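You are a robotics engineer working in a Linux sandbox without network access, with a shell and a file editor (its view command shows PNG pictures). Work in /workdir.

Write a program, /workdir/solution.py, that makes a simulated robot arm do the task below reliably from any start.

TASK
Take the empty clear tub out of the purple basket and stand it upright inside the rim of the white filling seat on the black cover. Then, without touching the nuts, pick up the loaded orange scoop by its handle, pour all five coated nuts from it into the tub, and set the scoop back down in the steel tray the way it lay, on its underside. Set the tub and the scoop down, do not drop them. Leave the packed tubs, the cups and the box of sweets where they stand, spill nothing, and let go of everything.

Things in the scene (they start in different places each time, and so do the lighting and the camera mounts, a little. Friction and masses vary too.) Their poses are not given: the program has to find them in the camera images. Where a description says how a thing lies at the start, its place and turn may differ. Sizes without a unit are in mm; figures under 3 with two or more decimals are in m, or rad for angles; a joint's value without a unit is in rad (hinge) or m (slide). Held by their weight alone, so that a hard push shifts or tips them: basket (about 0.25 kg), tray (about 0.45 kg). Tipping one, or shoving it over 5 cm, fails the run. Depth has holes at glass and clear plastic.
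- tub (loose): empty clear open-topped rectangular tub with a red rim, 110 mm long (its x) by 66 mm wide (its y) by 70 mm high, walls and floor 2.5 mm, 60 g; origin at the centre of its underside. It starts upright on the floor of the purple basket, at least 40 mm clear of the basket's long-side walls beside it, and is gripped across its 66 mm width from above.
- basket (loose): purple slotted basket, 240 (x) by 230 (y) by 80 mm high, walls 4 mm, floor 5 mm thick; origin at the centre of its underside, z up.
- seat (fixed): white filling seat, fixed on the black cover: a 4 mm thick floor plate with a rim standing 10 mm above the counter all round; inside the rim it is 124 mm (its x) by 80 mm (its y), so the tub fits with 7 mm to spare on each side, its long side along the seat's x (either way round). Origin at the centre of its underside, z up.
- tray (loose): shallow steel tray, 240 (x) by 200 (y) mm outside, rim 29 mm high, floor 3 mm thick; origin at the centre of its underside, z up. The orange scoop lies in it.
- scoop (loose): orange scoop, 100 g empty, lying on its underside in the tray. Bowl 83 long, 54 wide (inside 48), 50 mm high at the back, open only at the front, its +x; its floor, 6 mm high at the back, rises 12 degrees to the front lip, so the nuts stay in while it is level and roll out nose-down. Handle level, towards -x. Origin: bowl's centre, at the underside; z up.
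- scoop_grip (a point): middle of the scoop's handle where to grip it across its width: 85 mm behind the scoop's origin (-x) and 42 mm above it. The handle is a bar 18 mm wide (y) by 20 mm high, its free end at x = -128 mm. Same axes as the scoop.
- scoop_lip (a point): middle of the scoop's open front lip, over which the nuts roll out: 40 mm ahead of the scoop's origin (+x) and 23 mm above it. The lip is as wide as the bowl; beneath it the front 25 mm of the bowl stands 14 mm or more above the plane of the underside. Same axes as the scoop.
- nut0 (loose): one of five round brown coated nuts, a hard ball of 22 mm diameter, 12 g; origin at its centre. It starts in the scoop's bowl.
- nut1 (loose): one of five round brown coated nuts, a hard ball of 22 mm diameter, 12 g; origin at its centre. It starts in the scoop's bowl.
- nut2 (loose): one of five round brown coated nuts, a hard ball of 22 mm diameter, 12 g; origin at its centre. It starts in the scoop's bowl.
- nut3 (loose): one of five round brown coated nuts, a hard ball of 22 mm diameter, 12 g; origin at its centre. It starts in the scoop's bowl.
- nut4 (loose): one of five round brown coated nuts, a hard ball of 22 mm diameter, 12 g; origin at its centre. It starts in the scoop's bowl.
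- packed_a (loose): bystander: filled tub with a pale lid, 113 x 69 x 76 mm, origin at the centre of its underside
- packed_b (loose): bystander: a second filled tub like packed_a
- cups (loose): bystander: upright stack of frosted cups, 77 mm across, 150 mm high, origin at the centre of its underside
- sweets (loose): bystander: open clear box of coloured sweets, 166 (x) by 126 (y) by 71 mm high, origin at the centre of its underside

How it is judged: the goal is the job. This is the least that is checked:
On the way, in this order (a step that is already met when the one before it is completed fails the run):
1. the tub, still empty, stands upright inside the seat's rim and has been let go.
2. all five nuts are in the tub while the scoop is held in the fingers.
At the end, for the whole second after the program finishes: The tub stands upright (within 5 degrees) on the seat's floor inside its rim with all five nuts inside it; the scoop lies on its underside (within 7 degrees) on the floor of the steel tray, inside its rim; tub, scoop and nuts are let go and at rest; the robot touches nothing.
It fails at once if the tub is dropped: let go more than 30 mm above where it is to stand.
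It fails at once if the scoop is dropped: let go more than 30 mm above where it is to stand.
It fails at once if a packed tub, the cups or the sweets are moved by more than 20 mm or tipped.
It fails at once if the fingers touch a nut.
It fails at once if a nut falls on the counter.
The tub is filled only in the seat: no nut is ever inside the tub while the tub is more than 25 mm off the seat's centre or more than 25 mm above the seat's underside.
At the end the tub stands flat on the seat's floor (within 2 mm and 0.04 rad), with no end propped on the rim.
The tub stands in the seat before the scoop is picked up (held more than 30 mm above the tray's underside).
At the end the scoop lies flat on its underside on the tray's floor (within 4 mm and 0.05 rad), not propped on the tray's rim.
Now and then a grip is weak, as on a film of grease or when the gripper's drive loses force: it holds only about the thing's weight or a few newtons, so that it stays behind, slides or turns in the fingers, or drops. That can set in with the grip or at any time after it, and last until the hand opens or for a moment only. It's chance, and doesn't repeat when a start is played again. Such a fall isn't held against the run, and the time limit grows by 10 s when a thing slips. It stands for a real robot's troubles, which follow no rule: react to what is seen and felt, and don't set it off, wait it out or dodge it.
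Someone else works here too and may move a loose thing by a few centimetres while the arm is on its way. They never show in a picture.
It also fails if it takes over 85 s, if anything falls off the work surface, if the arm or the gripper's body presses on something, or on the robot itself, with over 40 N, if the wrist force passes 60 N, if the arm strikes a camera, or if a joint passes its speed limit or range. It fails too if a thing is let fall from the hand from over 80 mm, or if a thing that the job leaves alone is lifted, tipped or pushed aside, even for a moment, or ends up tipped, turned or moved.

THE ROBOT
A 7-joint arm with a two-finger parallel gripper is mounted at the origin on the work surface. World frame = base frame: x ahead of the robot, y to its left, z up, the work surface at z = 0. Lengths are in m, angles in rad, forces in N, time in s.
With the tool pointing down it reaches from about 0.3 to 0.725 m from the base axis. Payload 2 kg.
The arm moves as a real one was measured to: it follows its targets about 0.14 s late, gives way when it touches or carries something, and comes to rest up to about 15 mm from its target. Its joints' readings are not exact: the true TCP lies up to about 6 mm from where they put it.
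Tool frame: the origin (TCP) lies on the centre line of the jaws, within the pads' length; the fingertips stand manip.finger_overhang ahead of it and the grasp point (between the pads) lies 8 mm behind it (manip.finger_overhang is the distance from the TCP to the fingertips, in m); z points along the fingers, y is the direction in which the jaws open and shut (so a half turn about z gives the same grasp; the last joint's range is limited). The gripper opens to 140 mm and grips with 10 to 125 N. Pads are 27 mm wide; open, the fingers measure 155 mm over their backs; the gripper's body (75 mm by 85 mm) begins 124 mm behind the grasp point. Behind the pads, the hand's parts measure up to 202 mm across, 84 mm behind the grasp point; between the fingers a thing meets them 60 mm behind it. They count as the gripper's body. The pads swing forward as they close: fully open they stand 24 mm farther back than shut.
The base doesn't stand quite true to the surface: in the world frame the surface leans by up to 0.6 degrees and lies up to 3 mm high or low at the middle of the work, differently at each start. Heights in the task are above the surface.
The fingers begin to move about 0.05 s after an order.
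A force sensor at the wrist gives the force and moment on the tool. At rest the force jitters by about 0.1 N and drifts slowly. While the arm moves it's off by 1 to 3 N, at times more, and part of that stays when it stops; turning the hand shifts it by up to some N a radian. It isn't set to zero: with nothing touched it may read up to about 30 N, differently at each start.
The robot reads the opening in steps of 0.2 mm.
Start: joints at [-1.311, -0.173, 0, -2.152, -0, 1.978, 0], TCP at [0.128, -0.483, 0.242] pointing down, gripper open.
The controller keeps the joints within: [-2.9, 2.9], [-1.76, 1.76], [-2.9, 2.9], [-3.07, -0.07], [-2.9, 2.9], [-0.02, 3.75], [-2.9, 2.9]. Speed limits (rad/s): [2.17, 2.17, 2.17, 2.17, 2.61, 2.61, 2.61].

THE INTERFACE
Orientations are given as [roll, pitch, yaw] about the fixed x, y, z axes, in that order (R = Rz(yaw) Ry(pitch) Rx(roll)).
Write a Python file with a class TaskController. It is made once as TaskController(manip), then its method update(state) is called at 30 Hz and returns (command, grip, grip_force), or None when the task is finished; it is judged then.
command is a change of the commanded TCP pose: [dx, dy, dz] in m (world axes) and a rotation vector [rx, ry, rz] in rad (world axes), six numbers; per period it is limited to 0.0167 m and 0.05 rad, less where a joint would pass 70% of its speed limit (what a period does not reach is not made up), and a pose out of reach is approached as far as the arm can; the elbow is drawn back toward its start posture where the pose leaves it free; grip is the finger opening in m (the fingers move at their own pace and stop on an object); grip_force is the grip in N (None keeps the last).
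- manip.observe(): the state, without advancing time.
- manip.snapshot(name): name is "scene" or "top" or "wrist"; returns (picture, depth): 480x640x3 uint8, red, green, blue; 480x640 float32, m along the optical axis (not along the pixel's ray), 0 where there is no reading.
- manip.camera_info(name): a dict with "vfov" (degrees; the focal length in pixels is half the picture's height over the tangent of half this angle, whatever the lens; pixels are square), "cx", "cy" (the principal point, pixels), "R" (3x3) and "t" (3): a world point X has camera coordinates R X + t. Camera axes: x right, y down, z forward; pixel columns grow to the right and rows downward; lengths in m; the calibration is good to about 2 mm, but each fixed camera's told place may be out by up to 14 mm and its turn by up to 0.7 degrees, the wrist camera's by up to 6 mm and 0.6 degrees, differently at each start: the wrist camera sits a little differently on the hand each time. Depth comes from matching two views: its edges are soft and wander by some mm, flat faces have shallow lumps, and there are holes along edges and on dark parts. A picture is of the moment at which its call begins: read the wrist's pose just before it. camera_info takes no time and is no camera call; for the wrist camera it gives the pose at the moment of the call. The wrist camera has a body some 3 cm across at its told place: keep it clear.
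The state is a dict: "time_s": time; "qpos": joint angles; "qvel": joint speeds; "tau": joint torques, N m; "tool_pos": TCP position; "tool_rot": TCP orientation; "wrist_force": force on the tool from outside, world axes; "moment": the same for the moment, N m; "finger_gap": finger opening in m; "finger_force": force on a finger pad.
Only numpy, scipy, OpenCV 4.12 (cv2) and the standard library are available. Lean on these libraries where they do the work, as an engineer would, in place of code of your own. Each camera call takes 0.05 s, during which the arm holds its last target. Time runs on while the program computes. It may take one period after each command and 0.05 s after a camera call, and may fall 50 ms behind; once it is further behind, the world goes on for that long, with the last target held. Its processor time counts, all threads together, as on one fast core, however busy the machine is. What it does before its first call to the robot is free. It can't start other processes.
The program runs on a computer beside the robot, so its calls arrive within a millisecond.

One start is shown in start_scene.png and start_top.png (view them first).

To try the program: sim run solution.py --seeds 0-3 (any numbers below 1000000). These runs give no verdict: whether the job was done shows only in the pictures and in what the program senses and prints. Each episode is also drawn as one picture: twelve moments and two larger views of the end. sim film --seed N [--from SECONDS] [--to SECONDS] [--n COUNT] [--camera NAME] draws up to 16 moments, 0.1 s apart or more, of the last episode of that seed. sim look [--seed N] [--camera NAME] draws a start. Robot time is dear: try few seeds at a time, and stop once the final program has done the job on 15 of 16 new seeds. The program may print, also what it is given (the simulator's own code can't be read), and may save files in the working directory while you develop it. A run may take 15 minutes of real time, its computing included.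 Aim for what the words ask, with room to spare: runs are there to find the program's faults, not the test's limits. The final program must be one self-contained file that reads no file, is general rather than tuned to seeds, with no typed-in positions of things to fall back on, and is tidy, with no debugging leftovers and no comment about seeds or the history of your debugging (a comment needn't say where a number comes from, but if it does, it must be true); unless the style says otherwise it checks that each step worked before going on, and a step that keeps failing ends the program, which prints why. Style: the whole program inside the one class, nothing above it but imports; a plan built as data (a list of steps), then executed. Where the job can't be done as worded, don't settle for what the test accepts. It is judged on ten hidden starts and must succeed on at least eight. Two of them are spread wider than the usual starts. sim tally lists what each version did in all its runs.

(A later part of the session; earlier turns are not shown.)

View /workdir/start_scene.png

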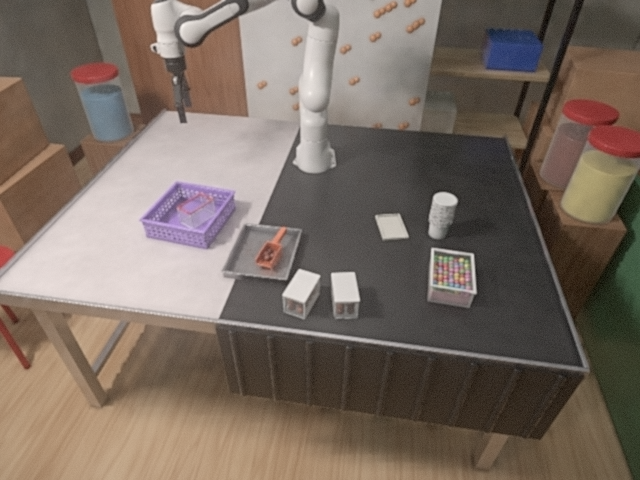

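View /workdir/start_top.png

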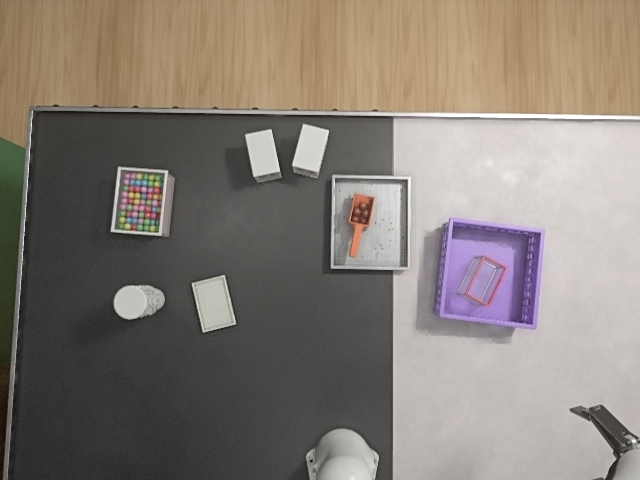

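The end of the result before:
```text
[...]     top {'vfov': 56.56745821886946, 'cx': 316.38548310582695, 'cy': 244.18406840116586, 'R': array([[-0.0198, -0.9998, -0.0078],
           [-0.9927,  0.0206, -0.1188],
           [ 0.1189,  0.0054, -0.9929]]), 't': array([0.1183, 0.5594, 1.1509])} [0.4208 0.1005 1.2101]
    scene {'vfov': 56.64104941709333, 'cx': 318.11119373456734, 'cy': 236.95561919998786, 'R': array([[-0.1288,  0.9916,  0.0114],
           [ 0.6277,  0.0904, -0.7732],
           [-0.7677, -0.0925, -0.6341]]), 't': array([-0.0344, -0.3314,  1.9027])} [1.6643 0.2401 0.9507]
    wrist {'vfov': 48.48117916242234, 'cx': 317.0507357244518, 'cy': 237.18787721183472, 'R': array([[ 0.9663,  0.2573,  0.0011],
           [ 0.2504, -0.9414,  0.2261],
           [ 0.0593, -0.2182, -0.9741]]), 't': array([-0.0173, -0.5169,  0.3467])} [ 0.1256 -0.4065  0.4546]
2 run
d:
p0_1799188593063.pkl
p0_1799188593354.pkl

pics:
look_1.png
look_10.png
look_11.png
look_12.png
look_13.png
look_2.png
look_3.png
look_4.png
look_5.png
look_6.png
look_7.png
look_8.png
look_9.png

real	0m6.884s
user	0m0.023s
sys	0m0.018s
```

```bash
cd /workdir; cat > u.py <<'E'
import numpy as np,cv2,pickle,glob
np.set_printoptions(precision=4,suppress=True,linewidth=160)
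def cloud(c,d):
    f=240/np.tan(np.radians(c['vfov'])/2)
    v,u=np.mgrid[:480,:640]
    P=np.dstack([(u-c['cx'])/f*d,(v-c['cy'])/f*d,d])
    return (P-c['t'])@c['R']
def col(z,lo,hi,bad=None):
    im=cv2.applyColorMap(np.clip((z-lo)/(hi-lo)*255,0,255).astype(np.uint8),cv2.COLORMAP_TURBO)
    if bad is not None: im[bad]=0
    return im
E
python3 -c "
from u import *
rows=[]
for f in sorted(glob.glob('d/p0*')):
    o=pickle.load(open(f,'rb'))
    r=[]
    for n in ['top','scene','wrist']:
        c,im,d=o[n]; z=cloud(c,d)[...,2]
        r.append(col(z,-.03,.09,d==0) if n!='wrist' else col(z,-.01,.01,d==0))
    rows.append(np.hstack(r))
cv2.imwrite('m.png',np.vstack(rows))"
```

View /workdir/m.png

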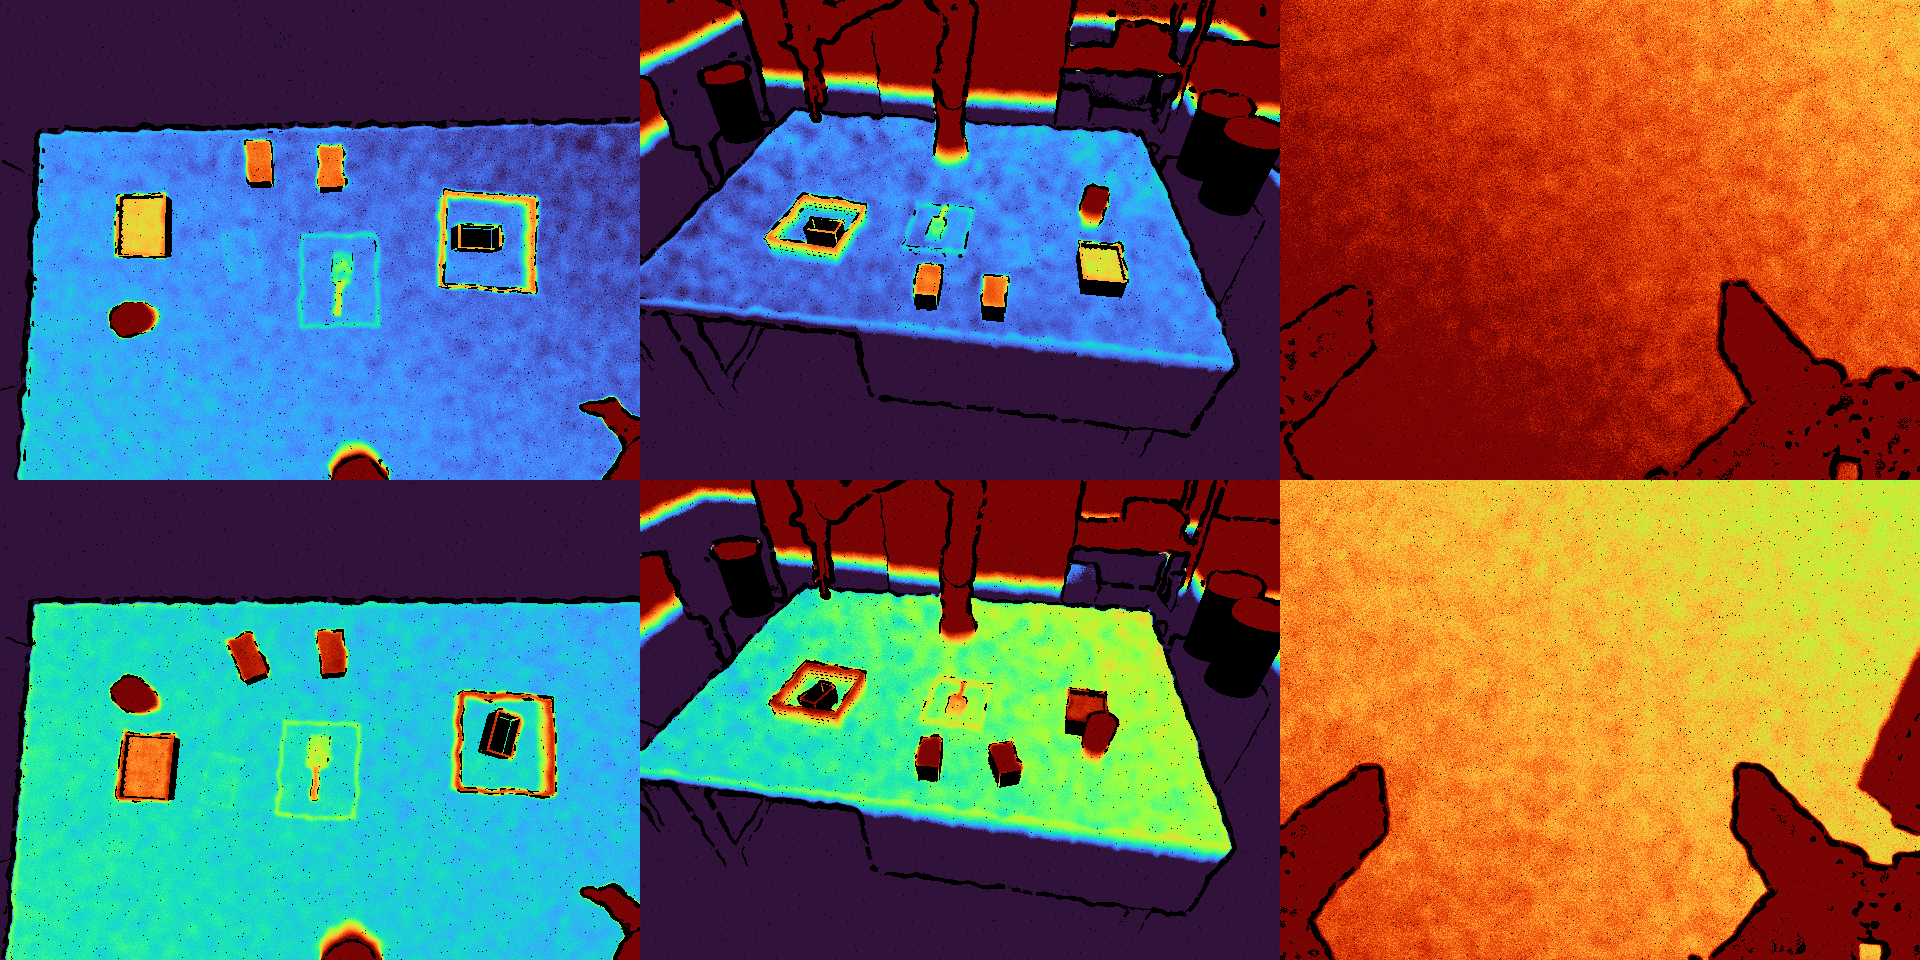

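```bash
cd /workdir; cat > probe1.py <<'E'
import numpy as np, pickle, time, cv2
from scipy.spatial.transform import Rotation as Rot
def cloud(c,d):
    f=240/np.tan(np.radians(c['vfov'])/2)
    v,u=np.mgrid[:480,:640]
    P=np.dstack([(u-c['cx'])/f*d,(v-c['cy'])/f*d,d])
    return (P-c['t'])@c['R']
def down(yaw,pitch=0): return Rot.from_euler('xyz',[np.pi,pitch,yaw])
class TaskController:
    def __init__(s,m):
        s.m=m; s.g=s.run(); s.log=[]; s.pics=[]; s.grip=.14; s.F=40
    def update(s,st):
        s.st=st
        try: c=next(s.g)
        except StopIteration:
            pickle.dump((s.log,s.pics),open('d/p1.pkl','wb')); return None
        s.log.append((st,s.p.copy(),s.R.as_quat(),s.grip))
        return c,s.grip,s.F
    def snap(s,tag,n='wrist'):
        s.pics.append((tag,s.m.observe(),s.m.camera_info(n))+tuple(s.m.snapshot(n)));return s.pics[-1][2:]
    def wait(s,t):
        for i in range(int(t*30)): yield np.zeros(6)
    def move(s,p,R,T,w=.8):
        p0,R0=s.p.copy(),s.R; rv=(R*R0.inv()).as_rotvec(); n=int(T*30)
        for i in range(1,n+1):
            a=i/n;a=a**3*(10-15*a+6*a*a)
            pn=p0+a*(np.array(p)-p0);Rn=Rot.from_rotvec(a*rv)*R0
            c=np.r_[pn-s.p,(Rn*s.R.inv()).as_rotvec()];s.p,s.R=pn,Rn
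            yield c
        yield from s.wait(w)
    def fine(s,p,R,T):
        yield from s.move(p,R,T,.5)
        for k in range(2):
            yield from s.move(s.p+p-s.st['tool_pos'],R*Rot.from_euler('xyz',s.st['tool_rot']).inv()*s.R,.2,.4)
    def tub(s,c,im,d):
        P=cloud(c,d);I=im.astype(int)
        pur=(I[...,2]>I[...,1]*1.3)&(I[...,0]>I[...,1]*1.05)&(d>0)
        cen=np.median(P[pur],0); z=np.percentile(P[pur][:,2],25)+.07
        o=-c['R'].T@c['t'];D=cloud(c,np.ones_like(d))-o;Q=o+D*((z-o[2])/D[...,2:])
        m=(I[...,0]>I[...,1]*1.35)&(I[...,0]>I[...,2]*1.1)&(np.linalg.norm(Q[...,:2]-cen[:2],axis=2)<.13)&(I[...,0]>50)
        b=cv2.boxPoints(cv2.minAreaRect((Q[m][:,:2]*1000).astype(np.float32)))/1000
        e=max([b[1]-b[0],b[2]-b[1]],key=np.linalg.norm)
        print(b.mean(0),z,e)
        return np.r_[b.mean(0),z],np.arctan(e[1]/e[0])
    def scoop(s,c,im,d):
        P=cloud(c,d);I=im.astype(int)
        m=(I[...,0]>I[...,1]*1.4)&(I[...,1]>I[...,2]*1.15)&(d>0)&(P[...,2]>-.02)&(I[...,0]>60)
        n,l,stt,_=cv2.connectedComponentsWithStats(cv2.dilate(m.astype(np.uint8),np.ones((5,5))));m&=l==1+np.argmax(stt[1:,4])
        X=P[m];u=np.linalg.svd(X[:,:2]-X[:,:2].mean(0),full_matrices=False)[2][0];u*=np.sign(u[0])
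        a=X[:,:2]@u;H=X[abs(a-np.percentile(a,.5)-.043)<.02]
        return np.median(H,0),np.arctan2(u[1],u[0])
    def run(s):
        s.p=s.st['tool_pos'].copy();s.R=Rot.from_euler('xyz',s.st['tool_rot'])
        top=s.snap('top','top');s.snap('start')
        for g in [.1,.066,.04,.018,0]:
            s.grip=g;yield from s.wait(.6);s.snap('g%g'%g)
        s.grip=.1
        t,y=s.tub(*top)
        yield from s.move([t[0],t[1],.17],down(y),2)
        t,y=s.tub(*s.snap('tub'))
        yield from s.fine(t+[0,0,.03],down(y),.8);s.snap('tub2')
        yield from s.fine(t+[0,0,-.025],down(y),.8);s.snap('tub3')
        s.grip=0;yield from s.wait(1);s.snap('tub4')
        yield from s.move(t+[0,0,.1],down(y),1);s.snap('tub5')
        seat=np.array([.475,.33,0])
        yield from s.move(seat+[0,0,.17],down(0),2.5);s.snap('seat')
        yield from s.move(seat+[0,0,.09],down(0),1);s.snap('seat2');s.snap('sc','scene');s.snap('top','top')
        yield from s.move(seat+[0,0,.055],down(0),1.5)
        s.grip=.09;yield from s.wait(.5)
        yield from s.move(seat+[0,0,.17],down(0),1);s.snap('seat3')
        t,y=s.scoop(*top);s.grip=.06
        yield from s.move([t[0],t[1],.17],down(y),1.5)
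        t,y=s.scoop(*s.snap('scoop'))
        yield from s.fine(t+[0,0,.035],down(y,-.25),1);s.snap('scoop2')
        yield from s.fine(t+[0,0,-.018],down(y,-.25),.8);s.snap('scoop3')
        s.grip=0;s.F=100;yield from s.wait(1);s.snap('scoop4')
        yield from s.move(s.p+[0,0,.07],s.R,1);s.snap('scoop5');s.snap('sc','scene');s.snap('top','top')
E
sim run probe1.py --seeds 0; python3 -c "
from u import *
log,pics=pickle.load(open('d/p1.pkl','rb'))
ims=[cv2.putText(p[3][...,::-1].copy(),p[0],(5,25),0,1,(0,255,0),2) for p in pics];print(len(ims))
ims=ims[2:]
ims+=[ims[0]*0]*(24-len(ims))
for k in range(2): cv2.imwrite(f'm{k}.png',np.vstack([np.hstack(ims[i:i+3]) for i in range(12*k,12*k+12,3)]))"
```

View /workdir/m0.png

View /workdir/m1.png

```text
seed 0: ran (36.16 s, 0.06 s of it while the program computed)
  peaks (forces smoothed over 0.04 s; joint_speed as a share of its limit): {'wrist_N': 10.27, 'joint_speed': 0.71}
  printed:
    [ 0.5433092 -0.3900181] 0.0763187958885832 [ 0.104469   -0.03334343]
    [ 0.5400961  -0.41106892] 0.08061524006828283 [0.05469853 0.17618841]
seed 0 drawn, picture: /workdir/pics/film_3_0.png
1 run
24
```

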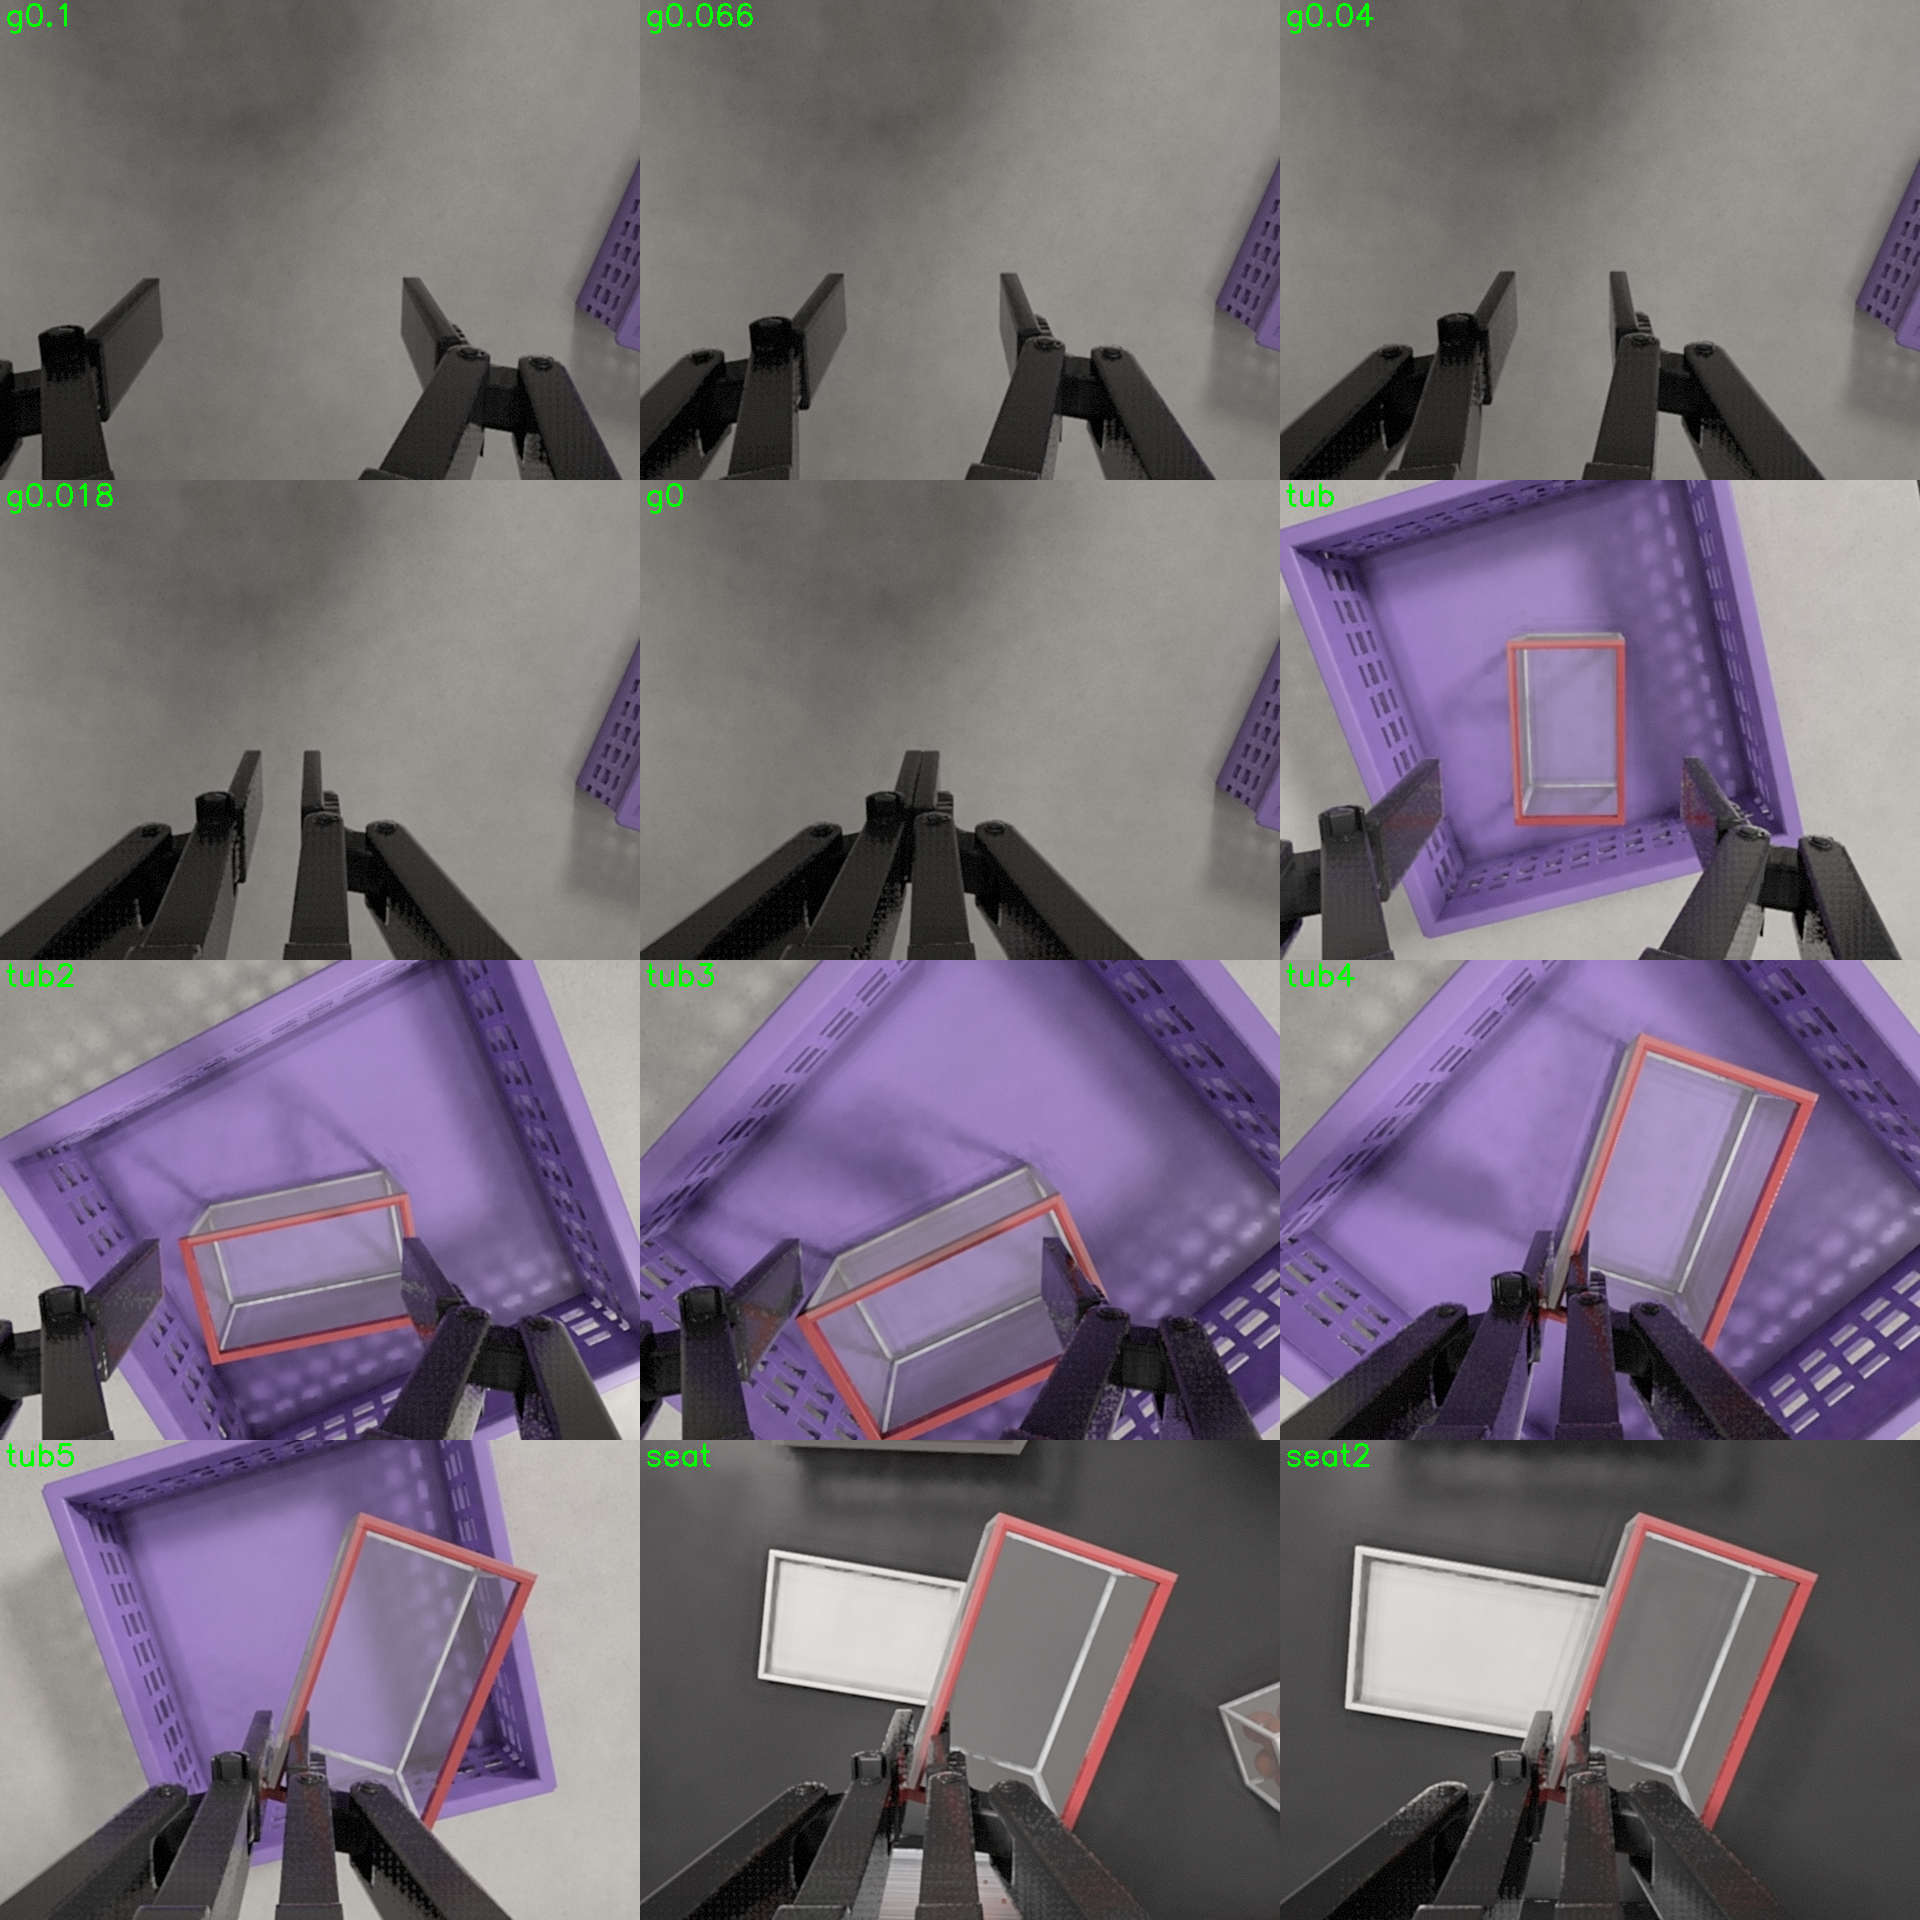

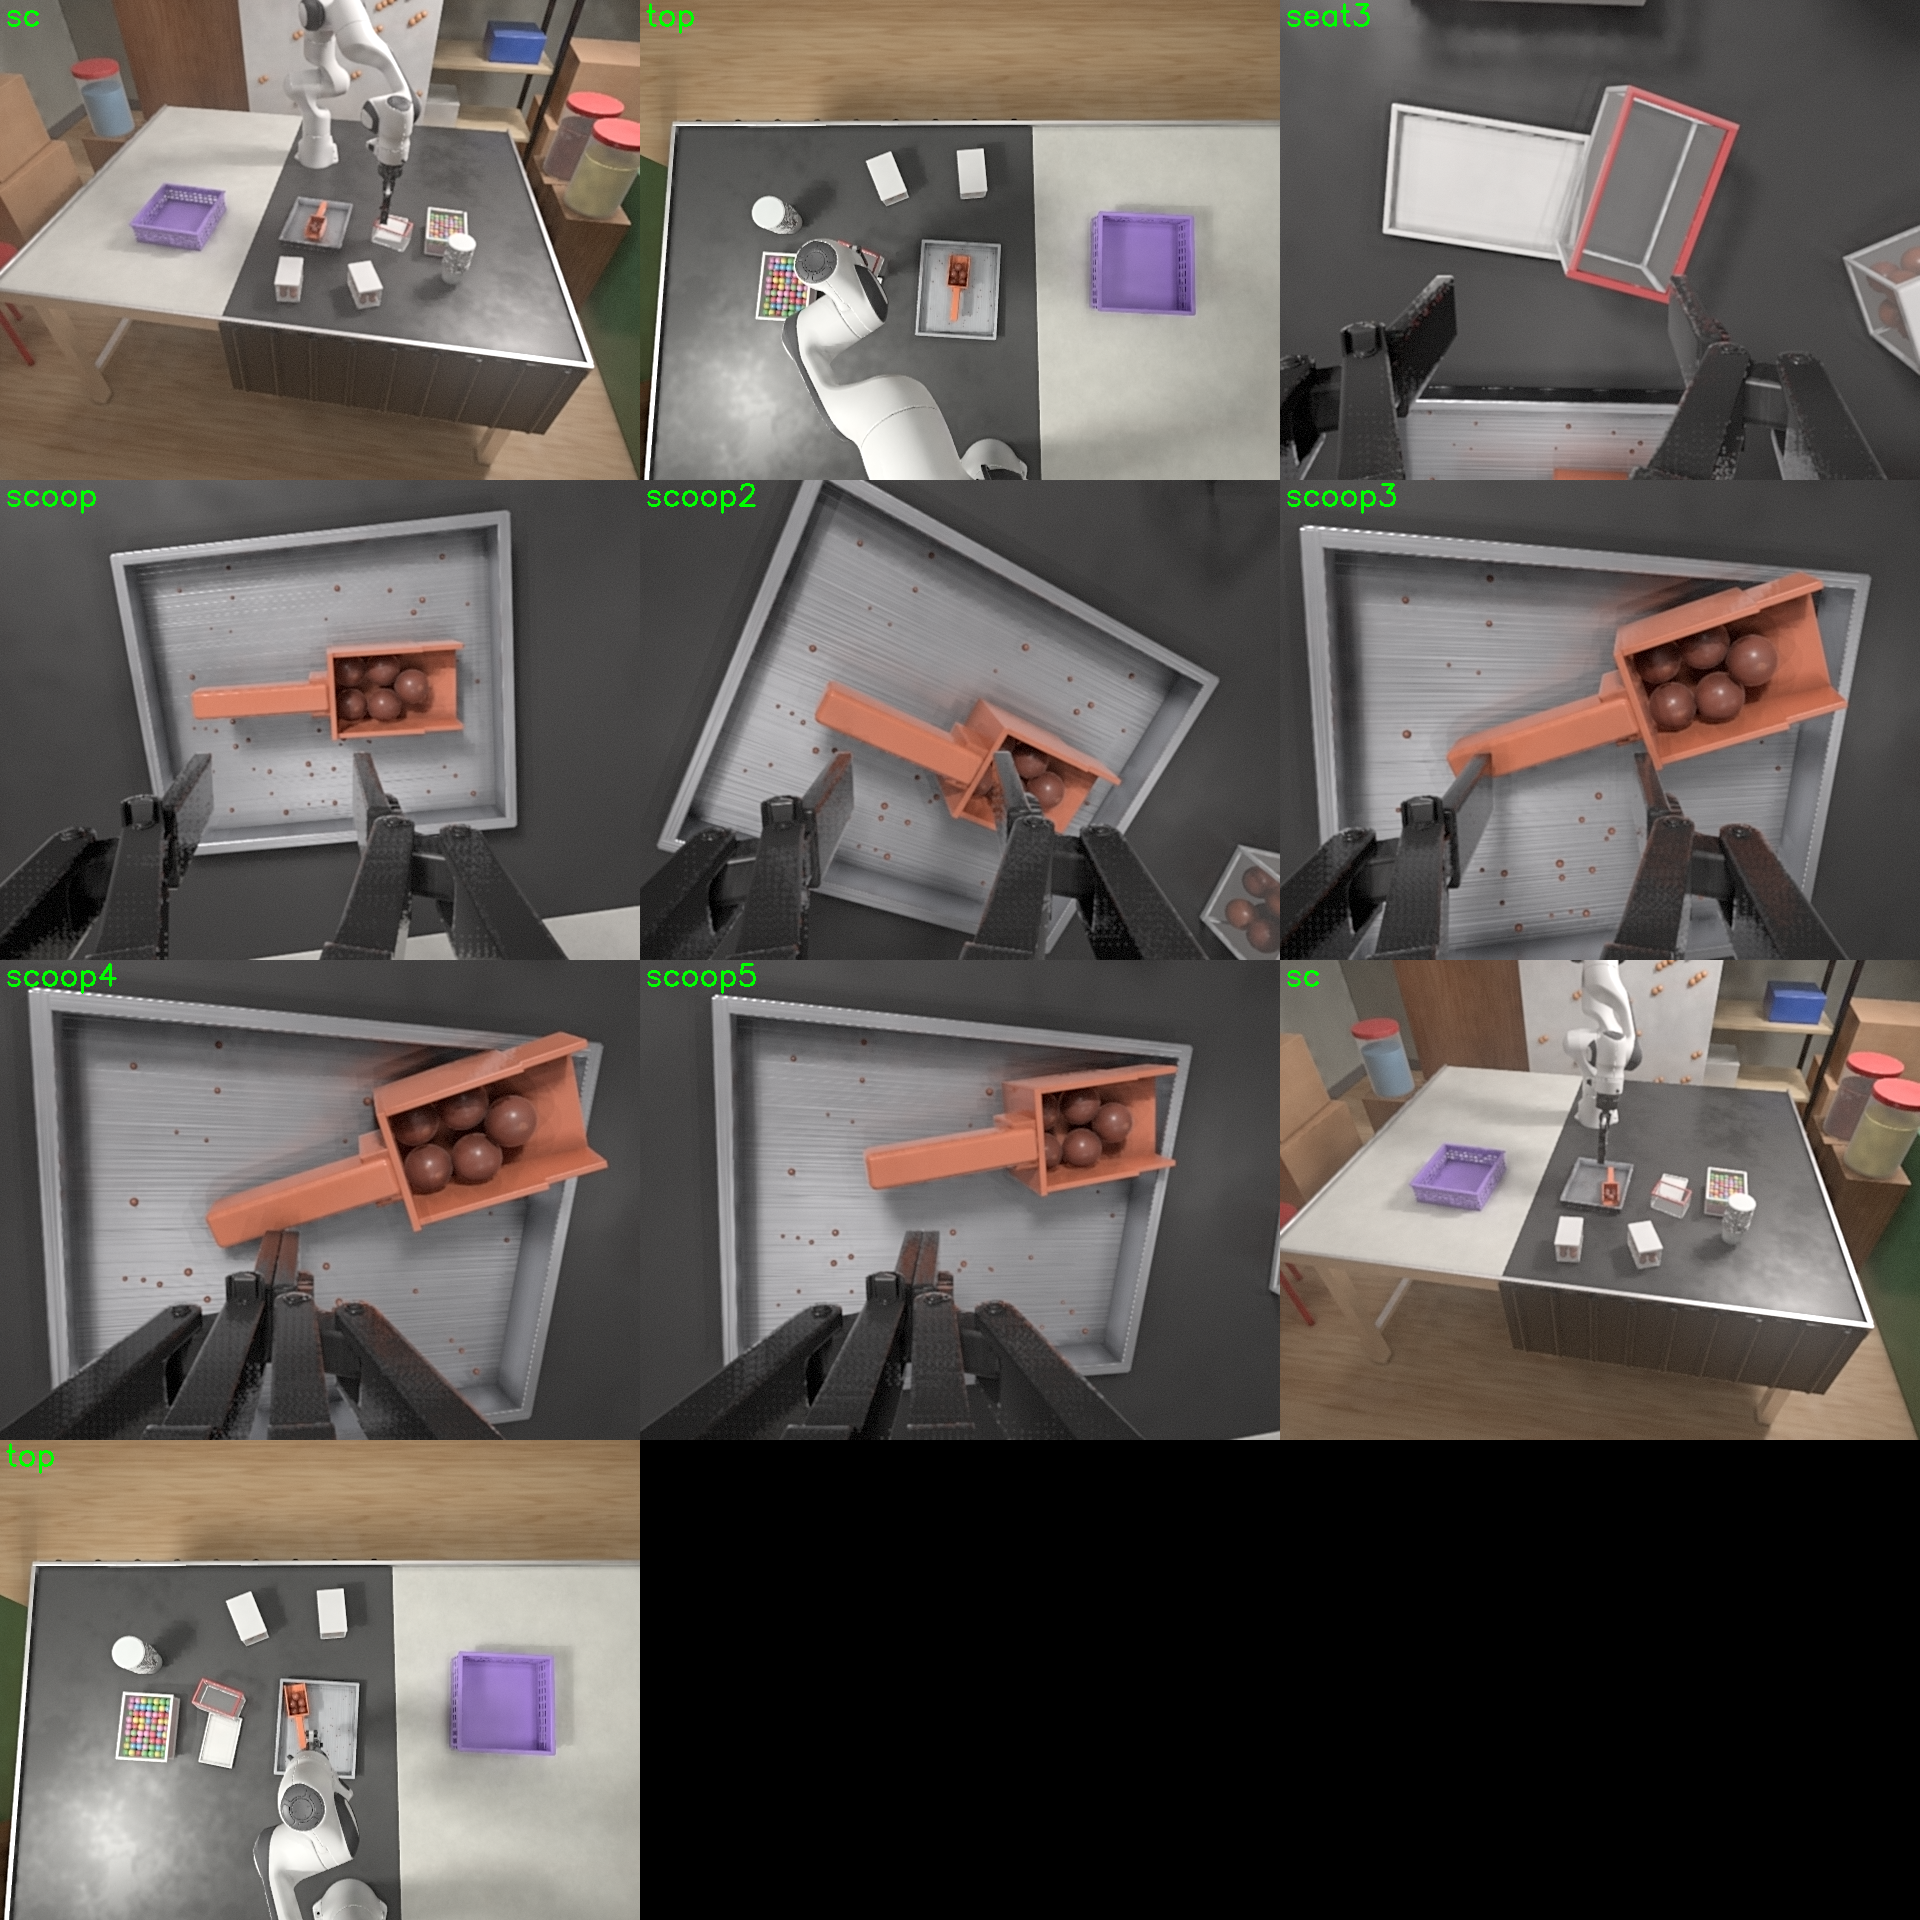

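```bash
cd /workdir; cat >> u.py <<'E'
from scipy.spatial.transform import Rotation as Rot
def plot(t,series,name='m.png',W=1800,H=260):
    out=[]
    for lab,Y,lo,hi in series:
        Y=np.asarray(Y,float).reshape(len(t),-1);im=np.full((H,W,3),255,np.uint8)
        x=(t-t[0])/(t[-1]-t[0])*(W-1)
        for k in range(int(np.ceil(t[0])),int(t[-1])+1):
            X=int((k-t[0])/(t[-1]-t[0])*(W-1));cv2.line(im,(X,0),(X,H),(225,)*3);cv2.putText(im,str(k),(X,H-3),0,.4,(0,0,0))
        for v in np.linspace(lo,hi,9):
            y=int((hi-v)/(hi-lo)*(H-1));cv2.line(im,(0,y),(W,y),(225,)*3);cv2.putText(im,'%g'%round(v,4),(0,y),0,.4,(0,0,0))
        for j in range(Y.shape[1]):
            cv2.polylines(im,[np.c_[x,np.clip((hi-Y[:,j])/(hi-lo)*H,-5,H+5)].astype(np.int32)],False,[(0,0,255),(0,160,0),(255,0,0),(0,0,0),(200,0,200),(0,160,200),(160,160,0)][j])
        cv2.putText(im,lab,(60,18),0,.6,(0,0,0));im[-1]=0;out.append(im)
    cv2.imwrite(name,np.vstack(out))
E
cat > a.py <<'E'
from u import *
log,pics=pickle.load(open('d/p1.pkl','rb'))
G=lambda k:np.array([l[0][k] for l in log])
t=G('time_s');pc=np.array([l[1] for l in log]);Rc=Rot.from_quat([l[2] for l in log])
R=Rot.from_euler('xyz',G('tool_rot'))
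plot(t,[('pos',G('tool_pos'),-.6,.6),('err mm',1000*(G('tool_pos')-pc),-20,20),('rot err',(R*Rc.inv()).as_rotvec(),-.04,.04),('F',G('wrist_force')-G('wrist_force')[0],-8,8),('M',G('moment')-G('moment')[0],-.8,.8),('gap,ff',np.c_[G('finger_gap')*1000,G('finger_force')],0,160)])
for tag,st,c,im,d in pics:
    if tag in('top','sc'):continue
    Rt=Rot.from_euler('xyz',st['tool_rot']).as_matrix();o=-c['R'].T@c['t']
    print(tag,st['finger_gap'],st['finger_force'],Rt.T@(o-st['tool_pos']),(c['R']@Rt).ravel())
def fk(q):
    T=np.eye(4)
    for (a,d,al),th in zip([(0,.333,0),(0,0,-1),(0,.316,1),(.0825,0,1),(-.0825,.384,-1),(0,0,1),(.088,0,1)],q):
        al*=np.pi/2;c,s,ca,sa=np.cos(th),np.sin(th),np.cos(al),np.sin(al)
        T=T@np.array([[c,-s,0,a],[s*ca,c*ca,-sa,-d*sa],[s*sa,c*sa,ca,d*ca],[0,0,0,1]])
    return T
for l in log[::300]:
    T=fk(l[0]['qpos']);print(T[:3,:3].T@(l[0]['tool_pos']-T[:3,3]),Rot.from_matrix(T[:3,:3]).as_euler('xyz'),l[0]['tool_rot'])
out=[]
for tag,st,c,im,d in pics[1:7]:
    Rt=Rot.from_euler('xyz',st['tool_rot']).as_matrix()
    P=((cloud(c,d)-st['tool_pos'])@Rt)[(d>0)&(d<.28)]
    I=np.full((560,640,3),255,np.uint8)
    for k in range(-100,101,10): I[:,320+3*k]=220 if k else 150
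    for k in range(-100,31,10): I[320+3*k]=220 if k else 150
    I[490]=150
    I[np.clip(320+P[:,2]*3000,0,559).astype(int),np.clip(320+P[:,1]*3000,0,639).astype(int)]=0
    I[np.clip(490+P[:,0]*3000,0,559).astype(int),np.clip(320+P[:,1]*3000,0,639).astype(int)]=(255,0,0)
    out.append(I)
cv2.imwrite('m0.png',np.vstack([np.hstack(out[:3]),np.hstack(out[3:])]))
E
python3 a.py
```

View /workdir/m.png

View /workdir/m0.png

```text
start 0.13992 0.0 [-0.0747 -0.017  -0.2123] [-0.0005 -1.     -0.0011  0.9742 -0.0002 -0.2259  0.2259 -0.0012  0.9742]
g0.1 0.10001099999999999 0.0 [-0.0747 -0.017  -0.2123] [-0.0005 -1.     -0.0011  0.9742 -0.0002 -0.2259  0.2259 -0.0012  0.9742]
g0.066 0.065985 0.0 [-0.0747 -0.017  -0.2123] [-0.0005 -1.     -0.0011  0.9742 -0.0002 -0.2259  0.2259 -0.0012  0.9742]
g0.04 0.040068 0.0 [-0.0747 -0.017  -0.2123] [-0.0005 -1.     -0.0011  0.9742 -0.0002 -0.2259  0.2259 -0.0012  0.9742]
g0.018 0.017967 0.0 [-0.0747 -0.017  -0.2123] [-0.0005 -1.     -0.0011  0.9742 -0.0002 -0.2259  0.2259 -0.0012  0.9742]
g0 0.0 0.0 [-0.0747 -0.017  -0.2123] [-0.0005 -1.     -0.0011  0.9742 -0.0002 -0.2259  0.2259 -0.0012  0.9742]
tub 0.10001099999999999 0.0 [-0.0747 -0.017  -0.2123] [-0.0005 -1.     -0.0011  0.9742 -0.0002 -0.2259  0.2259 -0.0012  0.9742]
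tub2 0.10001099999999999 0.0 [-0.0747 -0.017  -0.2123] [-0.0005 -1.     -0.0011  0.9742 -0.0002 -0.2259  0.2259 -0.0012  0.9742]
tub3 0.10001099999999999 0.0 [-0.0747 -0.017  -0.2123] [-0.0005 -1.     -0.0011  0.9742 -0.0002 -0.2259  0.2259 -0.0012  0.9742]
tub4 0.008586 44.08967180046579 [-0.0747 -0.017  -0.2123] [-0.0005 -1.     -0.0011  0.9742 -0.0002 -0.2259  0.2259 -0.0012  0.9742]
tub5 0.008586 44.8117858961632 [-0.0747 -0.017  -0.2123] [-0.0005 -1.     -0.0011  0.9742 -0.0002 -0.2259  0.2259 -0.0012  0.9742]
seat 0.008586 44.81002863671165 [-0.0747 -0.017  -0.2123] [-0.0005 -1.     -0.0011  0.9742 -0.0002 -0.2259  0.2259 -0.0012  0.9742]
seat2 0.008586 44.83856702892808 [-0.0747 -0.017  -0.2123] [-0.0005 -1.     -0.0011  0.9742 -0.0002 -0.2259  0.2259 -0.0012  0.9742]
seat3 0.08999399999999999 0.0 [-0.0747 -0.017  -0.2123] [-0.0005 -1.     -0.0011  0.9742 -0.0002 -0.2259  0.2259 -0.0012  0.9742]
scoop 0.059942999999999996 0.0 [-0.0747 -0.017  -0.2123] [-0.0005 -1.     -0.0011  0.9742 -0.0002 -0.2259  0.2259 -0.0012  0.9742]
scoop2 0.059942999999999996 0.0 [-0.0747 -0.017  -0.2123] [-0.0005 -1.     -0.0011  0.9742 -0.0002 -0.2259  0.2259 -0.0012  0.9742]
scoop3 0.059942999999999996 4.892388911284797 [-0.0747 -0.017  -0.2123] [-0.0005 -1.     -0.0011  0.9742 -0.0002 -0.2259  0.2259 -0.0012  0.9742]
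scoop4 0.000159 6.969045675359666 [-0.0747 -0.017  -0.2123] [-0.0005 -1.     -0.0011  0.9742 -0.0002 -0.2259  0.2259 -0.0012  0.9742]
scoop5 -0.0 0.0 [-0.0747 -0.017  -0.2123] [-0.0005 -1.     -0.0011  0.9742 -0.0002 -0.2259  0.2259 -0.0012  0.9742]
[ 0.     -0.      0.3399] [ 3.1416 -0.0002 -1.311 ] [ 3.1416 -0.0002 -1.311 ]
[ 0.     -0.      0.3399] [-3.132   0.0069  0.4755] [-3.132   0.0069  0.4755]
[-0.      0.      0.3399] [ 3.1393  0.0091 -1.5988] [ 3.1393  0.0091 -1.5988]
[-0.      0.      0.3399] [-2.8797  0.0519 -1.8857] [-2.8797  0.0519 -1.8857]
```

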